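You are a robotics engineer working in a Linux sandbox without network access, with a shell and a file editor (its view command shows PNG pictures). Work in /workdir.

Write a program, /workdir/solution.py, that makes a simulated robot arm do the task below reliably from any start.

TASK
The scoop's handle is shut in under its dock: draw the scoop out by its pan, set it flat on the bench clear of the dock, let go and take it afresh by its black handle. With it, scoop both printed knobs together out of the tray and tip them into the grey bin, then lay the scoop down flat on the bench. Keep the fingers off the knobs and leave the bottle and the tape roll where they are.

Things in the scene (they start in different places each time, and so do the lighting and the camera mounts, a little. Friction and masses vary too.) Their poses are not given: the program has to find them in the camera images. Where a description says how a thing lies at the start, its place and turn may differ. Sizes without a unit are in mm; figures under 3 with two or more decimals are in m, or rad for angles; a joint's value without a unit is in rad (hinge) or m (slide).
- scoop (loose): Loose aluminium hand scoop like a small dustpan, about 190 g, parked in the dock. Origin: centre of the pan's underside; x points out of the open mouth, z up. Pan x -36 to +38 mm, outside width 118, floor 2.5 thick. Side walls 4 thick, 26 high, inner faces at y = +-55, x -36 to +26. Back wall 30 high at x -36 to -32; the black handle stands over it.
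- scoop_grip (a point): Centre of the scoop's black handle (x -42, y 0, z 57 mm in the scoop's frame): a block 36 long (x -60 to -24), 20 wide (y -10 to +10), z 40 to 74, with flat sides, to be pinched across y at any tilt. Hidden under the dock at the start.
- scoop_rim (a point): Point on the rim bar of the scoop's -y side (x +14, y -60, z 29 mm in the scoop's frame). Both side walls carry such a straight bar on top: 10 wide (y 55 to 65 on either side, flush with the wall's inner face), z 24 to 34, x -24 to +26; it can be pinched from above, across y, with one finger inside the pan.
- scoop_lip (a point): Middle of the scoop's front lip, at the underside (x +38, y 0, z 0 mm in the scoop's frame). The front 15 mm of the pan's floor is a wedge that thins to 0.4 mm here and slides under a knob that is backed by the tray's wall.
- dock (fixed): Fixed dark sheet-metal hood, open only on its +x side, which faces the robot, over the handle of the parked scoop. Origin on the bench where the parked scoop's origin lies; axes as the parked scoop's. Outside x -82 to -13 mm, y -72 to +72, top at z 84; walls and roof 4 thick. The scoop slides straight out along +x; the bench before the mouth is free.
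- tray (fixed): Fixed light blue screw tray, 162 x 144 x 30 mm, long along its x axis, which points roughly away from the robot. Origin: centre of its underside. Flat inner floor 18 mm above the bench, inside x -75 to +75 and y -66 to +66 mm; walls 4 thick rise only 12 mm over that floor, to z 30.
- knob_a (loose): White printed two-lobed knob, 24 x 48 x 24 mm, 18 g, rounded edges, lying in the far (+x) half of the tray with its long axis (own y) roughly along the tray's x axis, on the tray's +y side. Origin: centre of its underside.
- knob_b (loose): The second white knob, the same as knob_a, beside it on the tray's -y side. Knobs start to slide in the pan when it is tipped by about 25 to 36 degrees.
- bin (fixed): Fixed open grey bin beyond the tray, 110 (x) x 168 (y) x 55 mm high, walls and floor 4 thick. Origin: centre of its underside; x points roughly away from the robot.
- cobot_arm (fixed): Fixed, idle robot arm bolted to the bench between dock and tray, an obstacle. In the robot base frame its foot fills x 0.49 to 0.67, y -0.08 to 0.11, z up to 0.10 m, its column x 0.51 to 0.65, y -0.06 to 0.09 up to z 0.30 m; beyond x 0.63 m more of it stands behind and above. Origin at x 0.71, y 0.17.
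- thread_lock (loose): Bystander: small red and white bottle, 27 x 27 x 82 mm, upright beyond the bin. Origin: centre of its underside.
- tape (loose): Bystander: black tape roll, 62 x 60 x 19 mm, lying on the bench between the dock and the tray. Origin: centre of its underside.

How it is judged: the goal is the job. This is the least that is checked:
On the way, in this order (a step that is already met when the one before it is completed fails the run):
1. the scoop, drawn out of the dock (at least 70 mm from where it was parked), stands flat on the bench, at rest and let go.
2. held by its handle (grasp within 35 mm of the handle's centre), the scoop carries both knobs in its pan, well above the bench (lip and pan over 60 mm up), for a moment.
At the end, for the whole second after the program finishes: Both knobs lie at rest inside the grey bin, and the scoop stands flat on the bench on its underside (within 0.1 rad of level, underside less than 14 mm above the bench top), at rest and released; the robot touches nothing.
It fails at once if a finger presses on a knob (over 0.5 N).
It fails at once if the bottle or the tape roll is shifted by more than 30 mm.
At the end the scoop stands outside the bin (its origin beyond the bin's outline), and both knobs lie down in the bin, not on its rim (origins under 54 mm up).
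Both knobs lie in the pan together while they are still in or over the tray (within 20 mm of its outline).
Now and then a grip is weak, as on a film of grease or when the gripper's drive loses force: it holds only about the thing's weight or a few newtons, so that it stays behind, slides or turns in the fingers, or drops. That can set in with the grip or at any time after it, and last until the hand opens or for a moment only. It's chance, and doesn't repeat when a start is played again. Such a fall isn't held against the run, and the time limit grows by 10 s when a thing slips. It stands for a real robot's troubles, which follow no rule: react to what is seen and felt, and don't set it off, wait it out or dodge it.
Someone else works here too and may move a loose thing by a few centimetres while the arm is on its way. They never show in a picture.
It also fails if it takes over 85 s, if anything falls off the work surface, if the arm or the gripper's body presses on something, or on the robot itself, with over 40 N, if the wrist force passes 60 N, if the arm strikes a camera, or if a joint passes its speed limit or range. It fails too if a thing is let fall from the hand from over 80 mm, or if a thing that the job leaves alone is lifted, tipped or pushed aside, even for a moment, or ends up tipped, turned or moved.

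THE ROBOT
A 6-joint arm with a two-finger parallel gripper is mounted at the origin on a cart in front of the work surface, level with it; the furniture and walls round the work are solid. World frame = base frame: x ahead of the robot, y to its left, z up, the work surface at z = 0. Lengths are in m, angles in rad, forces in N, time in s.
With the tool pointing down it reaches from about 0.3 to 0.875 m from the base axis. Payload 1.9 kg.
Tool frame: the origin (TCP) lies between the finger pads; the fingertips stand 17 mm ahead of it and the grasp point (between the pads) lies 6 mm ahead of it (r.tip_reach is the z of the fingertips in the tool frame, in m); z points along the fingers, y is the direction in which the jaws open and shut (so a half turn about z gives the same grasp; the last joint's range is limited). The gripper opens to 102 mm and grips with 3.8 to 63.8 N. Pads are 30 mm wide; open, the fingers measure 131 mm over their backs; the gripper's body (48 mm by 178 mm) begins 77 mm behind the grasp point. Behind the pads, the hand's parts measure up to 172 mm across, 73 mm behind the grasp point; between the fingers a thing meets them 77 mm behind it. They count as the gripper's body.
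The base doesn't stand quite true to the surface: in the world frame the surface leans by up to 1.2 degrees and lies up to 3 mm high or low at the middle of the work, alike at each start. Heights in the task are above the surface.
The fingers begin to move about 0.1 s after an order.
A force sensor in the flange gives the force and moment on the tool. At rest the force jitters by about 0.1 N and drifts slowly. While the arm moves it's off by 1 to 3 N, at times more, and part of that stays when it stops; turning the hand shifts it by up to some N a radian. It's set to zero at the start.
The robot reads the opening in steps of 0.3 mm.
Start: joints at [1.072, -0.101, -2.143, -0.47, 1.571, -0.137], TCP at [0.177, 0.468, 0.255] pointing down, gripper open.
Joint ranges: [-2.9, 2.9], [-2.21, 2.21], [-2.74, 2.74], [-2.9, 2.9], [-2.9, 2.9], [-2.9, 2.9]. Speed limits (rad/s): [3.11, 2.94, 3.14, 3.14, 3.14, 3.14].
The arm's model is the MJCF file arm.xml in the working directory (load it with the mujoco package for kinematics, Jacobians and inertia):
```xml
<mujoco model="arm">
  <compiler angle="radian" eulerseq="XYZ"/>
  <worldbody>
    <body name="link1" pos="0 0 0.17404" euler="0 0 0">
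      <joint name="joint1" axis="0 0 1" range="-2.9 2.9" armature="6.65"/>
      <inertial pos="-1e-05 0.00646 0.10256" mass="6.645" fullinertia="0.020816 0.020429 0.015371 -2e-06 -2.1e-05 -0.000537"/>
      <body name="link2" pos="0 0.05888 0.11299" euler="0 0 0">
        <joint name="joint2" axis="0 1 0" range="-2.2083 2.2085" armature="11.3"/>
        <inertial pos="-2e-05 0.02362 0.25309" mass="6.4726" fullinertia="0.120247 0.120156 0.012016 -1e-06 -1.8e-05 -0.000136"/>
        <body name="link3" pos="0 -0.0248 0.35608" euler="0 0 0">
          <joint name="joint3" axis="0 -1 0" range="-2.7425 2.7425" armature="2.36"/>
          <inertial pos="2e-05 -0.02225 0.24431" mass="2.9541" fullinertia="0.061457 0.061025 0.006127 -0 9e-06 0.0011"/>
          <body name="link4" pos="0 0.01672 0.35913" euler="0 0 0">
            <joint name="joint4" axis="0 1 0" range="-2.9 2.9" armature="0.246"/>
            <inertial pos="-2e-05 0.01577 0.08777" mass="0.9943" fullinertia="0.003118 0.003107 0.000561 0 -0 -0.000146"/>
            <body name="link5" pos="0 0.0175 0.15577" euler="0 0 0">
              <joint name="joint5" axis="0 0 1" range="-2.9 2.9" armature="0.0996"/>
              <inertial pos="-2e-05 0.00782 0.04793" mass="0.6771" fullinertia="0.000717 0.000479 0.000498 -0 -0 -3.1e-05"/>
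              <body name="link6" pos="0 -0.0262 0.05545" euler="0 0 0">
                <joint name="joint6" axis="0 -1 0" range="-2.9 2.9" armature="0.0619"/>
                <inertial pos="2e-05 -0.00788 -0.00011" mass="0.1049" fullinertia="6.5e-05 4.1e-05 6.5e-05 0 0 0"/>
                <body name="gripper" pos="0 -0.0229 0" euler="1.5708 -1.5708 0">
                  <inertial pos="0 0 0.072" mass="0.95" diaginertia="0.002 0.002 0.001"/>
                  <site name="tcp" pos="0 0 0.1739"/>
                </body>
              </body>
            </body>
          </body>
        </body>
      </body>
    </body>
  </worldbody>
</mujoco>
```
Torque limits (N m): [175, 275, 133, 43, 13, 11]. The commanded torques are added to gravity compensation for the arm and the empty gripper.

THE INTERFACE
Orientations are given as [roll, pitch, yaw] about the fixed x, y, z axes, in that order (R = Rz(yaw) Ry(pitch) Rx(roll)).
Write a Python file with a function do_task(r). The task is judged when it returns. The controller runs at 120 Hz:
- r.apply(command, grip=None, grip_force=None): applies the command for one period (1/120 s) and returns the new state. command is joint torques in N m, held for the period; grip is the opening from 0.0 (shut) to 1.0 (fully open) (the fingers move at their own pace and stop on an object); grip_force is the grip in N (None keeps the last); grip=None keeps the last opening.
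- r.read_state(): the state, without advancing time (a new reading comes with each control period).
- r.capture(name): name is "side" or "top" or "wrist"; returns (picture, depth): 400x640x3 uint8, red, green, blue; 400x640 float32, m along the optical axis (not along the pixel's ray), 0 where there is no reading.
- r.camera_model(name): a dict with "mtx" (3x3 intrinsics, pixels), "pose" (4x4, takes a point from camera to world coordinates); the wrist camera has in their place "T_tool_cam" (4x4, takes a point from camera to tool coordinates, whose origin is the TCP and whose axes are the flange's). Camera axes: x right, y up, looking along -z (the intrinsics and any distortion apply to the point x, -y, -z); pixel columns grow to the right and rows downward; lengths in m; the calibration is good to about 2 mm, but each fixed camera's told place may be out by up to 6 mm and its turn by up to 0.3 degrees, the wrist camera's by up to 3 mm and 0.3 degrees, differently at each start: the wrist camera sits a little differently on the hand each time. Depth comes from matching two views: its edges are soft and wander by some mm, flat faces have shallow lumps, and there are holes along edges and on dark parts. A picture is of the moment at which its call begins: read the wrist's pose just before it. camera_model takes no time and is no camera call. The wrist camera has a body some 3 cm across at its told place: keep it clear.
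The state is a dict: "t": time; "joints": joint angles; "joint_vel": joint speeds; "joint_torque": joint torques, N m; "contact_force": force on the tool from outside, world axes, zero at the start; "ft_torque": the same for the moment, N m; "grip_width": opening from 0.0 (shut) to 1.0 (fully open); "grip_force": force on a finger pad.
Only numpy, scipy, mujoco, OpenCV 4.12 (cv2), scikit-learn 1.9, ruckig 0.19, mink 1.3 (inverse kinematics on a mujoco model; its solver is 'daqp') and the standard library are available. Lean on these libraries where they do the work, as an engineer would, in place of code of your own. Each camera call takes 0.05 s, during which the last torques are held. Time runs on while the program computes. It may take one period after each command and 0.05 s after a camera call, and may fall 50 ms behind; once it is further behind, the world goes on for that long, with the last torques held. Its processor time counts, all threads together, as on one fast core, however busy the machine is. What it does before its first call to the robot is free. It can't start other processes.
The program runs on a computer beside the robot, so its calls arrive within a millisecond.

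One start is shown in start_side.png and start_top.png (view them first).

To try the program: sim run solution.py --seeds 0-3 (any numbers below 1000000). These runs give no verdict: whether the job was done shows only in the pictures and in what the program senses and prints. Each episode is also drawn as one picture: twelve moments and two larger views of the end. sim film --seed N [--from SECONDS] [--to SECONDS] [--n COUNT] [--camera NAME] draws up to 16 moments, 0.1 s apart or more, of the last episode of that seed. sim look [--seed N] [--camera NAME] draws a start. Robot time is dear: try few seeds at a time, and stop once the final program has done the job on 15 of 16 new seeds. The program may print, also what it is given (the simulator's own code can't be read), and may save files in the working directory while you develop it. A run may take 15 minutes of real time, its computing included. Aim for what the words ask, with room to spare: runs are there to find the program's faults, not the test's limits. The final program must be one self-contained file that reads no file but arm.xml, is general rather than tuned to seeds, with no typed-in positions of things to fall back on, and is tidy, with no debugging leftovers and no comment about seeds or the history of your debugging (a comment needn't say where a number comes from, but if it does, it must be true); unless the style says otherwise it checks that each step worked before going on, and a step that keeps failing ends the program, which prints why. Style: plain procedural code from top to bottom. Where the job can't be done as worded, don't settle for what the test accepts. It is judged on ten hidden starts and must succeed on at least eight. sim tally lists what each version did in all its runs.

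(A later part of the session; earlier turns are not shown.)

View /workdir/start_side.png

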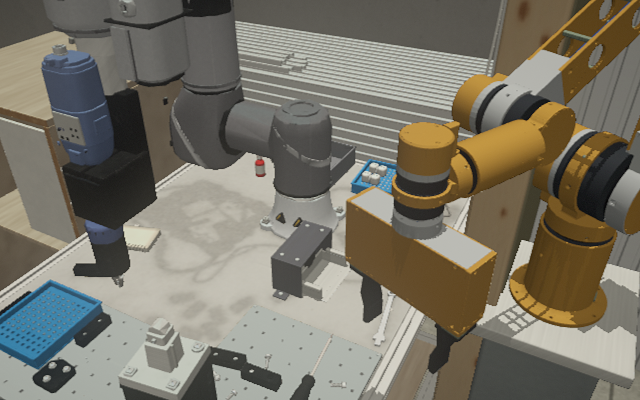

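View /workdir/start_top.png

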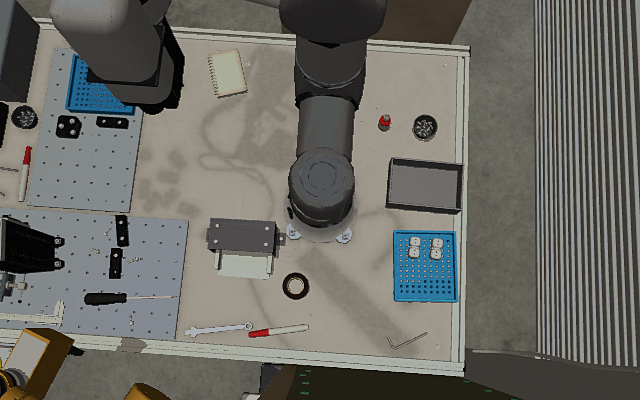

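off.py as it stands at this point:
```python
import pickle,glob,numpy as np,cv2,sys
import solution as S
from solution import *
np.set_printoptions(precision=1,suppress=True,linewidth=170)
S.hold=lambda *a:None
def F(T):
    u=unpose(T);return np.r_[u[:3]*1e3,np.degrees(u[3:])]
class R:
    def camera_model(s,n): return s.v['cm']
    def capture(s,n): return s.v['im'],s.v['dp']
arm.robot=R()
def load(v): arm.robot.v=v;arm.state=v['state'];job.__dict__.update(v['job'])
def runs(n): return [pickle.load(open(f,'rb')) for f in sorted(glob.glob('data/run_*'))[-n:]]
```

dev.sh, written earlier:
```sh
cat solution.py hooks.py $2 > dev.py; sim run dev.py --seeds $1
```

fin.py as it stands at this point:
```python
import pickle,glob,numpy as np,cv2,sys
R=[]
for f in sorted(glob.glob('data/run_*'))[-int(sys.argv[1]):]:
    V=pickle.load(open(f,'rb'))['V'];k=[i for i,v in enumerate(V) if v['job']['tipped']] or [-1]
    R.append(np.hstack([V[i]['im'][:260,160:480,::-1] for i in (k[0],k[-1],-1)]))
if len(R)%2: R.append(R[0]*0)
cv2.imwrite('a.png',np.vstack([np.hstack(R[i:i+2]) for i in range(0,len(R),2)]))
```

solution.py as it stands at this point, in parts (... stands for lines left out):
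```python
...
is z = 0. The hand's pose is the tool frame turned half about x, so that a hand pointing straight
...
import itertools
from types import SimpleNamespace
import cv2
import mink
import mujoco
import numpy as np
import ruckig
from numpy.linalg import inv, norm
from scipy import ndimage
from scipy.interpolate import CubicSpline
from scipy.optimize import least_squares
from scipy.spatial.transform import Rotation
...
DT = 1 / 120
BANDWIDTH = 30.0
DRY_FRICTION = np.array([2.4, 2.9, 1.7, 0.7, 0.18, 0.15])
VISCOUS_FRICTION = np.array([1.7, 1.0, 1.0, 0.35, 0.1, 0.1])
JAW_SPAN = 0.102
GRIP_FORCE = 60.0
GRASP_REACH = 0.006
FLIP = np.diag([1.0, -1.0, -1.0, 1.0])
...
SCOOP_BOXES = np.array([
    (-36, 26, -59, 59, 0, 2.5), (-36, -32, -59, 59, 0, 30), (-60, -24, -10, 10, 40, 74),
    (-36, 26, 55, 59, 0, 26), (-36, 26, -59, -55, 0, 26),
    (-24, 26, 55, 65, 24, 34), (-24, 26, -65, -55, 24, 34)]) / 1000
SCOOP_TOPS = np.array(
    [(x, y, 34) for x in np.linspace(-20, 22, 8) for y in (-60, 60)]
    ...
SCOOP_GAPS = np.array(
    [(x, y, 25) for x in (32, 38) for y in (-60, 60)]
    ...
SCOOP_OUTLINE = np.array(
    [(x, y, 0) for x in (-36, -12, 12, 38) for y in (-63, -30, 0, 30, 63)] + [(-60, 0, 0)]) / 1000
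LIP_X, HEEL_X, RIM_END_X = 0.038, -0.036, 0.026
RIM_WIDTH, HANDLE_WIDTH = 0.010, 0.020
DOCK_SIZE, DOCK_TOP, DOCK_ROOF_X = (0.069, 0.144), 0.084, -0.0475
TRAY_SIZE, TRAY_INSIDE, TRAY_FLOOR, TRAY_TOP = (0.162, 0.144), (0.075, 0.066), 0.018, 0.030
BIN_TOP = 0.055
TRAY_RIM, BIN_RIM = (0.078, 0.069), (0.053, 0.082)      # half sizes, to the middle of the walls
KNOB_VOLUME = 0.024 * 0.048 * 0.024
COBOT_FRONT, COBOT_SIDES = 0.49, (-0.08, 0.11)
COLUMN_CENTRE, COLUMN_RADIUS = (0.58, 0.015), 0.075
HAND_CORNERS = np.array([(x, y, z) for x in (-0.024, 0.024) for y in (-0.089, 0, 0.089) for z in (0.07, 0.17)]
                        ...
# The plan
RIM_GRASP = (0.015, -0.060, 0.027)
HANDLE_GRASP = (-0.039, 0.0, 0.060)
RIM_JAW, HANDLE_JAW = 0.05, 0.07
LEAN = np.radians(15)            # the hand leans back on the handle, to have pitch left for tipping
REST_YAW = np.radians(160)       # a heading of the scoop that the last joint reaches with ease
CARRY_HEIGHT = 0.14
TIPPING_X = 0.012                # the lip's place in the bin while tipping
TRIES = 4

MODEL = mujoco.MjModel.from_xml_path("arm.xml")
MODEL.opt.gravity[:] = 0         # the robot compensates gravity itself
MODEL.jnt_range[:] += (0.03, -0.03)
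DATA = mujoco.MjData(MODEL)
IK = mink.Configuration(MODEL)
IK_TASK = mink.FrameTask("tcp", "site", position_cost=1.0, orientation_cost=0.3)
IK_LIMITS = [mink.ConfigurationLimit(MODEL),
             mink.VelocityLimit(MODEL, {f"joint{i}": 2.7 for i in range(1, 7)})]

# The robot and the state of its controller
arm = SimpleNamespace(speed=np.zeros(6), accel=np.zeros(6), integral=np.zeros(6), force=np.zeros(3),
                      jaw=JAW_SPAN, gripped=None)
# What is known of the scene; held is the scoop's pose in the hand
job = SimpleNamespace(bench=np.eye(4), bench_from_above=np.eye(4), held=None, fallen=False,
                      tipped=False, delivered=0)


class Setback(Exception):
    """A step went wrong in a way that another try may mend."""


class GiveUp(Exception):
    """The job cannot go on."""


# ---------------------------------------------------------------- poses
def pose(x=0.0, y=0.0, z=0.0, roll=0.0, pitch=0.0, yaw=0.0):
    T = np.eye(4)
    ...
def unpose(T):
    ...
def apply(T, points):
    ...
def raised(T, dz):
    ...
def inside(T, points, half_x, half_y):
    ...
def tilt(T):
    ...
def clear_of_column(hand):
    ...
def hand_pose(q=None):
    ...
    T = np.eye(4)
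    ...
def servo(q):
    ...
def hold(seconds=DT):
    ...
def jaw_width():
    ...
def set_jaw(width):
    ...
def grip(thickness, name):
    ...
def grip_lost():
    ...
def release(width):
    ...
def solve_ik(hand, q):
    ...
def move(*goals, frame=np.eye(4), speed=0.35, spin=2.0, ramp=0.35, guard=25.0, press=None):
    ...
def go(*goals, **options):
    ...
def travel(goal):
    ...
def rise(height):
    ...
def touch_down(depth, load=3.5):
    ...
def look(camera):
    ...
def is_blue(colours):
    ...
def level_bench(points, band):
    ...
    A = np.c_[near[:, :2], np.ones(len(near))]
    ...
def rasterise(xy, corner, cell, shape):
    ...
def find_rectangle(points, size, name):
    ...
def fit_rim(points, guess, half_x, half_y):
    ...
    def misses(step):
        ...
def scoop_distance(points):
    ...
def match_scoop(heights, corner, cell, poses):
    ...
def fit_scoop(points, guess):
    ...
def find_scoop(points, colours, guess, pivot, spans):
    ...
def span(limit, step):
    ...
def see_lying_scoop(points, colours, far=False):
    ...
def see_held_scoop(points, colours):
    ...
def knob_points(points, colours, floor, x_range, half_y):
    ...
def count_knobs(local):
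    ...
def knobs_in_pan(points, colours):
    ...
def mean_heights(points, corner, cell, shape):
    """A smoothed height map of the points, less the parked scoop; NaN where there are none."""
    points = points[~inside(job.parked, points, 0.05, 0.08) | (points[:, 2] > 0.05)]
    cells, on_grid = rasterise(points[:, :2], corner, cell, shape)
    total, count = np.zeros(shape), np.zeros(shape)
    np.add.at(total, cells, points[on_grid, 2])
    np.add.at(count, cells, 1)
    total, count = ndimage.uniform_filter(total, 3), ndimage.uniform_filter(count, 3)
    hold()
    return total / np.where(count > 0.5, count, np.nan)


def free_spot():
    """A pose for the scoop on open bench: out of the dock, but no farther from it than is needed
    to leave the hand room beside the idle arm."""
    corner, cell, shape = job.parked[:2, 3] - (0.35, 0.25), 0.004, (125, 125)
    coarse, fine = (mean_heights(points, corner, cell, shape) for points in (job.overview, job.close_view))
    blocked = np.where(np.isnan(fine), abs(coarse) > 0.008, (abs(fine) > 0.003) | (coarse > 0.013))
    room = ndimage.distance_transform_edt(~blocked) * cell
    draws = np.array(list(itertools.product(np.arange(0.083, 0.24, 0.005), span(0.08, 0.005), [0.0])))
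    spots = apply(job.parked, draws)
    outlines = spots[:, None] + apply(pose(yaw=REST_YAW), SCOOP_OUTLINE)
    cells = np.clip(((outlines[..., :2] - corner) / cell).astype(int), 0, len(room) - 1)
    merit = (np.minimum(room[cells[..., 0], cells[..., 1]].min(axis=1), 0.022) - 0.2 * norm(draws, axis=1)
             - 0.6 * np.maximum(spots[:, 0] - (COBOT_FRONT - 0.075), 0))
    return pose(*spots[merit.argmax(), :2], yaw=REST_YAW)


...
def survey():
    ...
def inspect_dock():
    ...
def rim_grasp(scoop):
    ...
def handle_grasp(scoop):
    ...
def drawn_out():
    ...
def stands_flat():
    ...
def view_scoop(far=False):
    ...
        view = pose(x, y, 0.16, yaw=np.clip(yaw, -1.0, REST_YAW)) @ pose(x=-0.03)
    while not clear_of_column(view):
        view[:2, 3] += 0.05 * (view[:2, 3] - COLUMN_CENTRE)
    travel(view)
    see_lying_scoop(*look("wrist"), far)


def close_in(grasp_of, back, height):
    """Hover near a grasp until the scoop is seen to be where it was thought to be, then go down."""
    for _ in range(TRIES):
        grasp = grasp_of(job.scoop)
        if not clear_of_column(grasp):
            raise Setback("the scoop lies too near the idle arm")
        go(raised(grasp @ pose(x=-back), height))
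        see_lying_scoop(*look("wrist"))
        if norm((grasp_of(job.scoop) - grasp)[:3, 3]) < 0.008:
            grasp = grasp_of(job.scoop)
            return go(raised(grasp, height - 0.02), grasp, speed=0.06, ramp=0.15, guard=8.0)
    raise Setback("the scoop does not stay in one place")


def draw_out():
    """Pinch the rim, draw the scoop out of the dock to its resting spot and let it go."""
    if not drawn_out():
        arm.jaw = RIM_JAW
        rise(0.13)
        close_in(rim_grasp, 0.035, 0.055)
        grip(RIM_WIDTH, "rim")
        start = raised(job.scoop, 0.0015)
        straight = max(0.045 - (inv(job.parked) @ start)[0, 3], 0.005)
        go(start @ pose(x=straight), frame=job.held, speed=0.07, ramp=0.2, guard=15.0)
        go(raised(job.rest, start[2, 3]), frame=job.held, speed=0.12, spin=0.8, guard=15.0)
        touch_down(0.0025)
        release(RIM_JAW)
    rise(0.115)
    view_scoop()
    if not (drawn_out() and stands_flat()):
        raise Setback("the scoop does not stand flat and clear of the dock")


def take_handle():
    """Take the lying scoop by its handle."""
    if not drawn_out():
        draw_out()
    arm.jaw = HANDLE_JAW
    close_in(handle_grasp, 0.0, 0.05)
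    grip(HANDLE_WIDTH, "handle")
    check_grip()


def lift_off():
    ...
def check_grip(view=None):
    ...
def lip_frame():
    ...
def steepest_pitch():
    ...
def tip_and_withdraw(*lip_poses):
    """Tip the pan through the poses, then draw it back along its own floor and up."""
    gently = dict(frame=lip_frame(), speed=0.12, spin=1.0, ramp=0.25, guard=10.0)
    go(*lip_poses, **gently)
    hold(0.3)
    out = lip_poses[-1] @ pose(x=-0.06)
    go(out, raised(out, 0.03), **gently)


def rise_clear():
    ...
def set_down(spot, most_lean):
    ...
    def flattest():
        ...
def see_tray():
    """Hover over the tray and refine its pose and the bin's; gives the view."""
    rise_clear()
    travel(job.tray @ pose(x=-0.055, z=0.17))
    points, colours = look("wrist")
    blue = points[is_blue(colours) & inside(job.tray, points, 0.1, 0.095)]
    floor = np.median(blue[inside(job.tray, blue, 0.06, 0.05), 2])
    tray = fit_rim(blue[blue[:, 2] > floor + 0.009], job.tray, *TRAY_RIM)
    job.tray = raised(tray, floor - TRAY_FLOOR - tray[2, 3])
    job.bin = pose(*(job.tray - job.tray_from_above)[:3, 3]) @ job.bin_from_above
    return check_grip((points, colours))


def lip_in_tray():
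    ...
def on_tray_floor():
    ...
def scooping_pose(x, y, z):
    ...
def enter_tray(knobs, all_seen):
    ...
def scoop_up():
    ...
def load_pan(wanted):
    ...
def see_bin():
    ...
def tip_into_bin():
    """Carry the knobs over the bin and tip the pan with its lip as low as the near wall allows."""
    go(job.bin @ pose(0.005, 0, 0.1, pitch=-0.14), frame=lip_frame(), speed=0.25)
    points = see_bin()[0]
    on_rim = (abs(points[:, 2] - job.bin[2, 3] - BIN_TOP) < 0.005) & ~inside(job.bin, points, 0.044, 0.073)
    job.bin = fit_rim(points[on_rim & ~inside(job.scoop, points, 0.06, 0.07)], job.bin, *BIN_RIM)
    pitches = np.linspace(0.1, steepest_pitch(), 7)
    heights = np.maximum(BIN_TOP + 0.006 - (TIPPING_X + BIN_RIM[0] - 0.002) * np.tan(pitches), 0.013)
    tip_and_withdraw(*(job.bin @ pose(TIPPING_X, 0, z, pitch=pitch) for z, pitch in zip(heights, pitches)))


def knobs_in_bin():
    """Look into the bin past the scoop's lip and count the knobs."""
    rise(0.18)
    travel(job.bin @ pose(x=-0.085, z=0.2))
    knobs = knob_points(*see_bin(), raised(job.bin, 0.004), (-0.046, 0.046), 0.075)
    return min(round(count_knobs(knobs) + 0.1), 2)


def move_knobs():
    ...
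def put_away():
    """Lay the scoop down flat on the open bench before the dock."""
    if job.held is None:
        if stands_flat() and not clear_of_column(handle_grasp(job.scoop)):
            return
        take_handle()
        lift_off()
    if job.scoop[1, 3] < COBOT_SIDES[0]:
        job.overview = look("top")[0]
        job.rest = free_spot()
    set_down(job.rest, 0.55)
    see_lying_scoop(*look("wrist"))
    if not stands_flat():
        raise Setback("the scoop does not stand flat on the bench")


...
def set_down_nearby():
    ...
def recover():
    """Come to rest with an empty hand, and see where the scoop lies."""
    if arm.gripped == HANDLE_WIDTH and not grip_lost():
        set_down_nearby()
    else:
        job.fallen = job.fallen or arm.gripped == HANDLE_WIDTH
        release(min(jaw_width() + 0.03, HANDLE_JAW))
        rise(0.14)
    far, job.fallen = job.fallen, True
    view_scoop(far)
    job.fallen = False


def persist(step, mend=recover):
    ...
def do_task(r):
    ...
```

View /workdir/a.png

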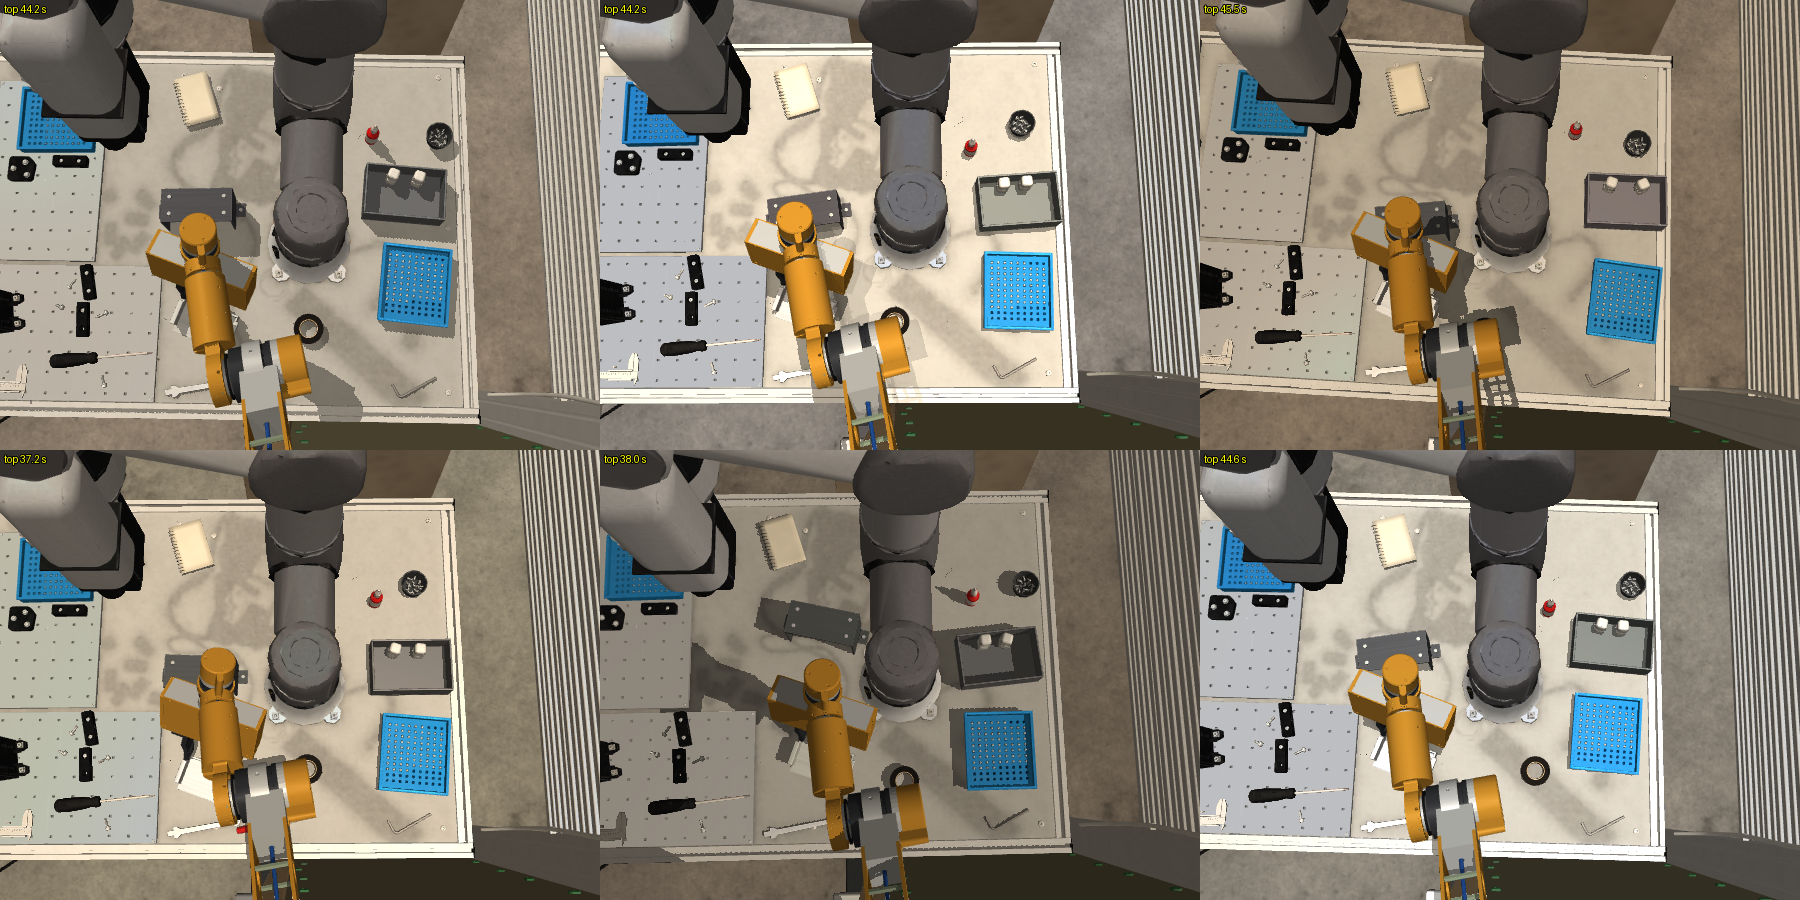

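```bash
cd /workdir; cp solution.py v_before.py; cat ed.py - > e1.py <<'E'
cut('    pitches = np.linspace(0.1, steepest','def knobs_in_bin','''    low = job.bin @ pose(0.028, 0, 0.011, pitch=0.28)
    go(raised(low, 0.06), frame=lip_frame(), speed=0.1, spin=0.7, guard=10.0)
    go(low, frame=lip_frame(), speed=0.07, ramp=0.2, guard=8.0)
    tip_and_withdraw(job.bin @ pose(0.023, 0, 0.011, pitch=0.55),
                     job.bin @ pose(0.010, 0, 0.013, pitch=steepest_pitch()))


''')
rep('''Carry the knobs over the bin and tip the pan with its lip as low as the near wall allows.''','''Carry the knobs over the bin, lower the pan into it and tip them out just above its floor.''')
rep("TIPPING_X = 0.012                # the lip's place in the bin while tipping\n","")
rep('speed=0.12, spin=1.0, ramp=0.25, guard=10.0','speed=0.08, spin=0.7, ramp=0.25, guard=10.0')
rep('count_knobs(knobs) + 0.1), 2)','count_knobs(knobs) + 0.15), 2)')
rep('''             - 0.6 * np.maximum(spots[:, 0] - (COBOT_FRONT - 0.075), 0))''','''             - 0.6 * np.maximum(spots[:, 0] - (COBOT_FRONT - 0.075), 0)
             - 0.3 * np.maximum(COBOT_SIDES[1] + 0.1 - spots[:, 1], 0))''')
rep('''NaN where there are none."""''','''NaN where there are few."""''')
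rep('''    total, count = ndimage.uniform_filter(total, 3), ndimage.uniform_filter(count, 3)
    hold()
    return total / np.where(count > 0.5, count, np.nan)''','''    enough = 0.4 * np.median(count[count > 0])
    total, count = ndimage.uniform_filter(total, 3), ndimage.uniform_filter(count, 3)
    hold()
    return total / np.where(count > enough, count, np.nan)''')
cut('def close_in','def draw_out','''def hover_near(grasp_of, back):
    """Hover near a grasp until the scoop is seen to be where it was thought to be; gives the grasp."""
    for _ in range(TRIES):
        grasp = grasp_of(job.scoop)
        if not clear_of_column(grasp):
            raise Setback("the scoop lies too near the idle arm")
        go(raised(grasp @ pose(x=-back), 0.055))
        see_lying_scoop(*look("wrist"))
        if norm((grasp_of(job.scoop) - grasp)[:3, 3]) < 0.008:
            return grasp_of(job.scoop)
    raise Setback("the scoop does not stay in one place")


def go_down_to(grasp):
    go(raised(grasp, 0.035), grasp, speed=0.06, ramp=0.15, guard=8.0)


''')
rep('close_in(rim_grasp, 0.035, 0.055)','go_down_to(hover_near(rim_grasp, back=0.035))')
rep('''    close_in(handle_grasp, 0.0, 0.05)
''','''    grasp = hover_near(handle_grasp, back=0.0)
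    if not drawn_out():
        raise Setback("the scoop has been moved to where its handle cannot be taken")
    go_down_to(grasp)
''')
rep('''handle_grasp(job.scoop)):
            return
''','''handle_grasp(job.scoop)):
            print("The scoop fell flat on the bench, too near the idle arm to be taken again; it stays there.")
            return
''')
rep('''    far, job.fallen = job.fallen, True
    view_scoop(far)
    job.fallen = False
''','''    far, job.astray = job.astray, True       # a look that fails widens the next one
    view_scoop(far)
    job.astray = False
''')
rep('job.fallen = job.fallen or','job.astray = job.astray or')
cut('# What is known of the scene','\n\nclass Setback','''# What is known of the scene. held: the scoop's pose in the hand; astray: it may lie far from where
# it was last; tipped: knobs may have gone into the bin since the delivered ones were counted.
job = SimpleNamespace(bench=np.eye(4), bench_from_above=np.eye(4), held=None, astray=False,
                      tipped=False, delivered=0)
''')
rep('''    blue = points[is_blue(colours) & inside(job.tray, points, 0.1, 0.095)]
''','''    blue = points[is_blue(colours) & inside(job.tray, points, 0.1, 0.095)]
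    if len(blue) < 1000:
        raise Setback("the tray is not to be seen")
''')
open('solution.py','w').write(s)
E
python3 e1.py
cat > t5.py <<'E'
from off import *
for f in sorted(glob.glob('data/run_*'))[-26:]:
    try: V=pickle.load(open(f,'rb'))['V']
    except Exception: continue
    if len(V)<3: continue
    load(V[0]);job.bench=job.bench_from_above=np.eye(4);survey();arm.robot.v=V[1];arm.state=V[1]['state'];S.go=lambda *a,**k:None;inspect_dock()
    print(F(job.parked)[[0,1,5]],F(job.rest)[:2],'was',F(V[2]['job']['rest'])[:2])
E
python3 t5.py; rm -f data/run_*; bash dev.sh 20-22; python3 fin.py 3
```

View /workdir/a.png

```text
[583.1 217.7 178.9] [415.  210.9] was [420.3 219.1]
[508.  218.7 179. ] [385.2 230.8] was [402.6 220. ]
[453.4 210.6 168.6] [371.  222.1] was [344.5 223.8]
[549.7 219.6 184.6] [416. 224.] was [414.5 219.1]
[532.5 229.7 177.1] [388.2 207. ] was [411.8 227. ]
[553.2 234.4 178.3] [384.4 209.3] was [409.8 231.2]
[537.3 224.1 173.1] [413.3 223.9] was [408.  218.1]
[452.9 210.5 167.8] [369.7 218.2] was [355.  221.4]
[590.2 242.8 183.3] [413.1 222.5] was [412.5 232.5]
[585.9 238.8 189.4] [414.4 215.4] was [414.4 215.4]
[591.  233.3 192.9] [414.5 228.8] was [414.5 228.8]
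[590.2 242.8 183.3] [413.1 222.5] was [413.1 222.5]
[585.9 238.8 189.4] [414.4 215.4] was [414.4 215.4]
[487.2 223.  166.9] [401.8 222.3] was [388.7 209.9]
[550.1 212.3 194.7] [414.9 223.4] was [414.9 223.4]
[561.2 226.8 190. ] [413.8 210.9] was [415.2 231.4]
[590.2 242.8 183.3] [413.1 222.5] was [413.1 222.5]
[561.2 226.8 190. ] [413.8 210.9] was [415.2 231.4]
[530.7 212.3 186.6] [415.6 224.3] was [415.  229.2]
[549.1 232.9 178.5] [380.5 212.2] was [380.5 212.2]
[649.5 187.3 168.5] [414.3 225.1] was [415.1 179. ]
seed 20: ran (56.41 s)
  peaks (forces smoothed over 0.04 s; joint_speed as a share of its limit): {'wrist_N': 5.53, 'joint_speed': 0.77}
  printed:
      0.2 (0.18) survey [645.8 176.6   0.    0.    0.  168.1] [ 430.3 -196.     0.     0.     0.     0.6] [ 622.  -199.4    0.     0.     0.     6.8]
      2.3 (0.08) see_lying_scoop [649.5 187.3   0.3   0.1   0.4 168.5] 0.55
      3.2 (0.08) see_lying_scoop [649.  187.7   0.2   0.   -0.2 169.4] 0.46
     12.1 (0.08) see_lying_scoop [416.2 222.3  -0.2   0.    0.1 159.4] 0.99
     13.0 (0.08) see_lying_scoop [416.4 222.3  -0.3   0.2   0.3 159.8] 0.96
    move_knobs: only 1 of the knobs lie in the bin
     37.8 (0.08) see_lying_scoop [ 398.5 -188.4   18.4   -0.2   -0.4    0.9] 0.98
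     38.7 (0.08) see_lying_scoop [ 397.2 -188.2   18.3    0.1   -0.2    0.8] 0.97
    Stopped: a knob is not to be found in the tray, the pan or the bin
    weak [] counts [0.04, 2.03, 2.0, 0.9, 0.01, 0.06, 0.09, 0.02, 0.1] max|q| [1.07, 0.79, 2.71, 1.84, 1.85, 2.59] maxgap 0.06
seed 21: stopped at 87.74 s: the program stopped with an error, or used up its computing time (87.74 s)
  peaks (forces smoothed over 0.04 s; joint_speed as a share of its limit): {'wrist_N': 10.86, 'joint_speed': 0.88}
  printed:
    Traceback (most recent call last):
      File "/workdir/dev.py", line 962, in do_task
        _pk.dump(dict(L=L,V=_V),open('data/run_%d.pkl'%_tm.time_ns(),'wb'))
        ~~~~~~~~^^^^^^^^^^^^^^^^^^^^^^^^^^^^^^^^^^^^^^^^^^^^^^^^^^^^^^^^^^^
    OSError: [Errno 27] File too large
      0.2 (0.18) survey [608.3 219.8   0.    0.    0.  188.1] [ 451.1 -207.1    0.     0.     0.    -4.8] [ 629.  -186.7    0.     0.     0.    -5. ]
      2.2 (0.08) see_lying_scoop [601.7 218.3   0.2  -0.1   0.4 186.5] 0.59
      3.1 (0.08) see_lying_scoop [601.1 218.8   0.   -0.   -0.4 187.6] 0.49
     11.5 (0.08) see_lying_scoop [411.8 212.1   0.3  -0.4  -0.5 159.4] 0.99
     12.3 (0.08) see_lying_scoop [412.9 211.5   0.6  -0.3  -0.6 159.5] 0.94
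     27.4 guard stop 8.0 [208.5  33.8  21.4  -0.2  15.4   0.4]
    move_knobs: the hand met something on its way
     34.0 (0.08) see_lying_scoop [ 414.3 -209.    16.9   -0.    -0.3   -5.6] 0.99
     34.8 (0.08) see_lying_scoop [ 413.3 -208.8   16.9    0.    -0.3   -5.3] 0.91
     39.2 held [ 22.4   0.1 -74.1  -0.3  15.   -0.5] -> [ 12.5   0.2 -80.   -0.2  21.5  -0.1] 0.79
     57.9 held [ 12.8   0.1 -80.3  -0.2  21.4  -0.2] -> [ 12.3   0.2 -80.1  -0.2  21.4  -0.1] 0.77
    move_knobs: the knobs do not come into the pan
     70.4 (0.08) see_lying_scoop [ 415.  -209.7   16.8    0.    -0.1   -4.6] 0.98
     71.2 (0.08) see_lying_scoop [ 413.4 -209.3   17.    -0.    -0.2   -4.3] 0.96
    Stopped: a knob is not to be found in the tray, the pan or the bin
    weak [(37.4, 37.5)] counts [0.0, 1.97, 2.03, 0.0, 0.93, 0.0, 0.81, 0.03, 0.0, 0.71, 0.0, 0.02, 0.8, 0.02, 0.0, 0.0, 0.03, 0.05, 0.06] max|q| [1.07, 0.69, 2.68, 2.08, 1.91, 2.61] maxgap 0.06
seed 22: ran (56.9 s, 0.1 s of it while the program computed)
  peaks (forces smoothed over 0.04 s; joint_speed as a share of its limit): {'wrist_N': 4.24, 'joint_speed': 0.76}
  printed:
      0.2 (0.18) survey [648.6 177.1   0.    0.    0.  166.6] [ 479.8 -238.7    0.     0.     0.     1.7] [ 670.7 -208.2    0.     0.     0.     3.5]
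      2.3 (0.08) see_lying_scoop [649.5 182.6   0.3  -0.1   0.4 168.5] 0.58
      3.2 (0.08) see_lying_scoop [649.4 182.5   0.4  -0.    0.5 168.2] 0.46
     12.0 (0.08) see_lying_scoop [416.  219.4   0.8  -0.2  -0.4 160.1] 1.0
     12.9 (0.08) see_lying_scoop [415.9 219.7   0.6  -0.3  -0.2 160.1] 0.97
    move_knobs: only 0 of the knobs lie in the bin
     37.9 (0.08) see_lying_scoop [ 448.2 -236.8   17.7    0.1    0.     1.7] 0.99
     38.7 (0.08) see_lying_scoop [ 448.1 -236.8   17.4   -0.     0.1    1. ] 0.97
    Stopped: a knob is not to be found in the tray, the pan or the bin
    weak [] counts [0.03, 2.06, 1.99, 0.0, 0.03, 0.04, 0.0, 0.07, 0.03] max|q| [1.07, 0.95, 2.64, 1.69, 1.86, 2.6] maxgap 0.06
seed 20 drawn, picture: /workdir/pics/film_51_20.png
seed 21 drawn, picture: /workdir/pics/film_51_21.png
seed 22 drawn, picture: /workdir/pics/film_51_22.png
3 run
Traceback (most recent call last):
  File "/workdir/fin.py", line 4, in <module>
    V=pickle.load(open(f,'rb'))['V'];k=[i for i,v in enumerate(V) if v['job']['tipped']] or [-1]
      ~~~~~~~~~~~^^^^^^^^^^^^^^
_pickle.UnpicklingError: pickle data was truncated
```

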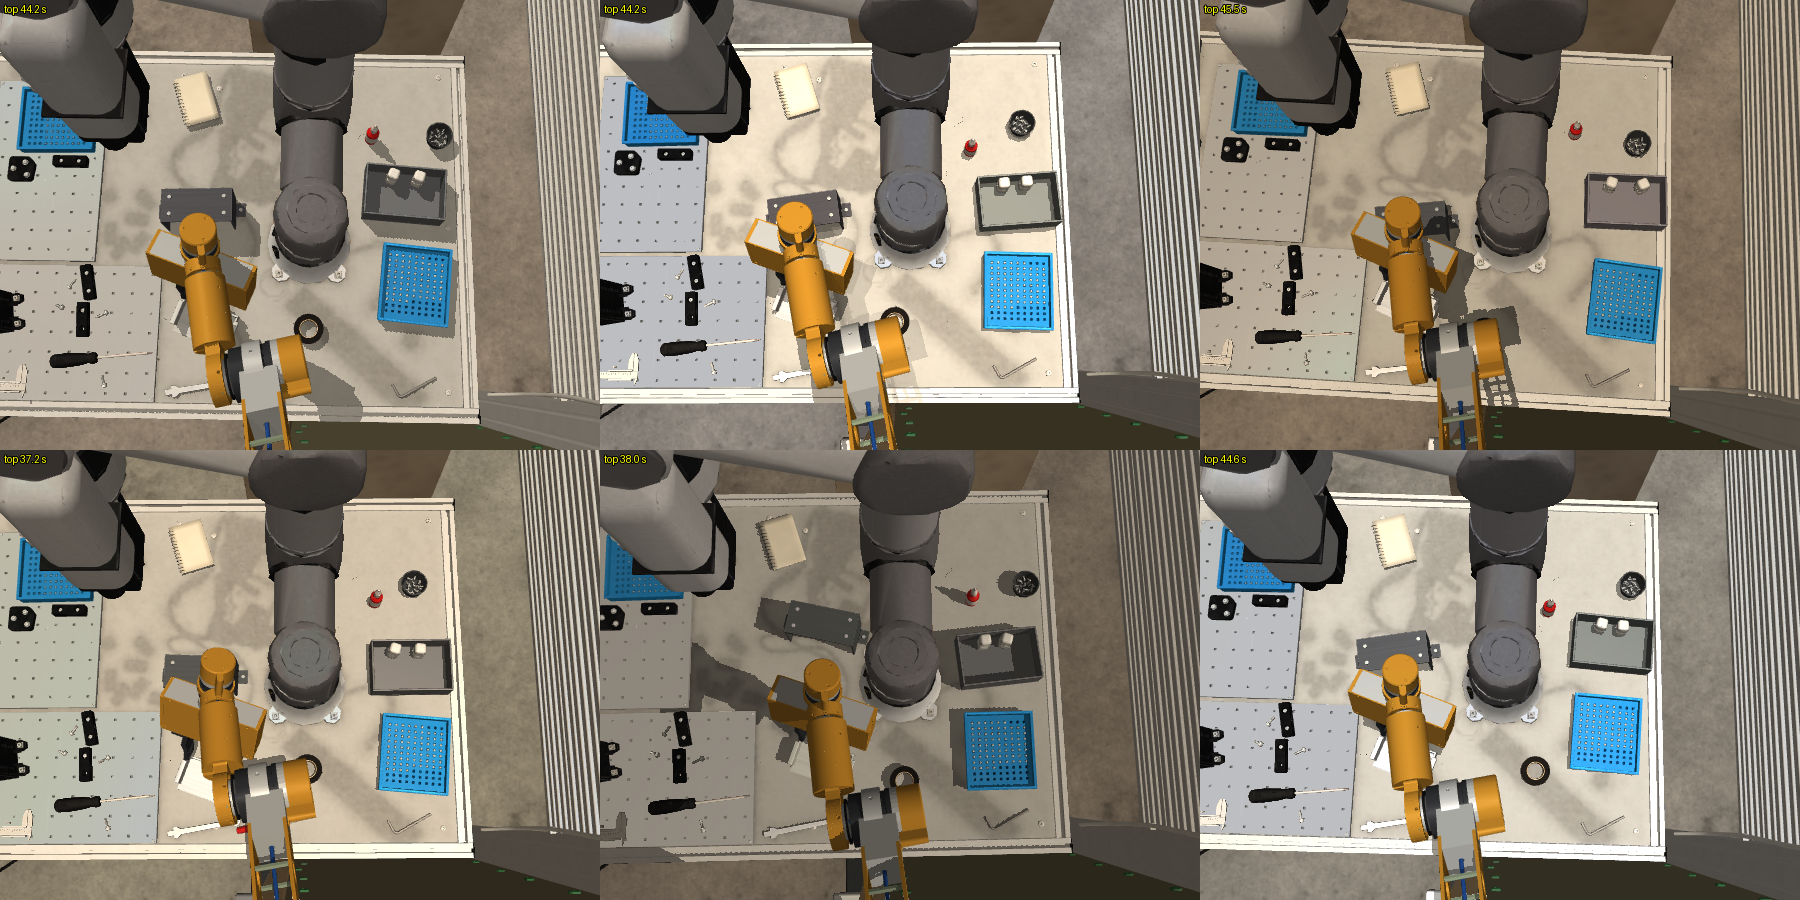

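```bash
cd /workdir; sim film --seed 22 --from 25.6 --to 28.6 --n 16 --camera wrist;  sim film --seed 21 --from 25.4 --to 28.4 --n 12 --camera wrist
```

```text
picture: /workdir/pics/part_6_22.png
picture: /workdir/pics/part_7_21.png
```

View /workdir/pics/part_6_22.png

View /workdir/pics/part_7_21.png

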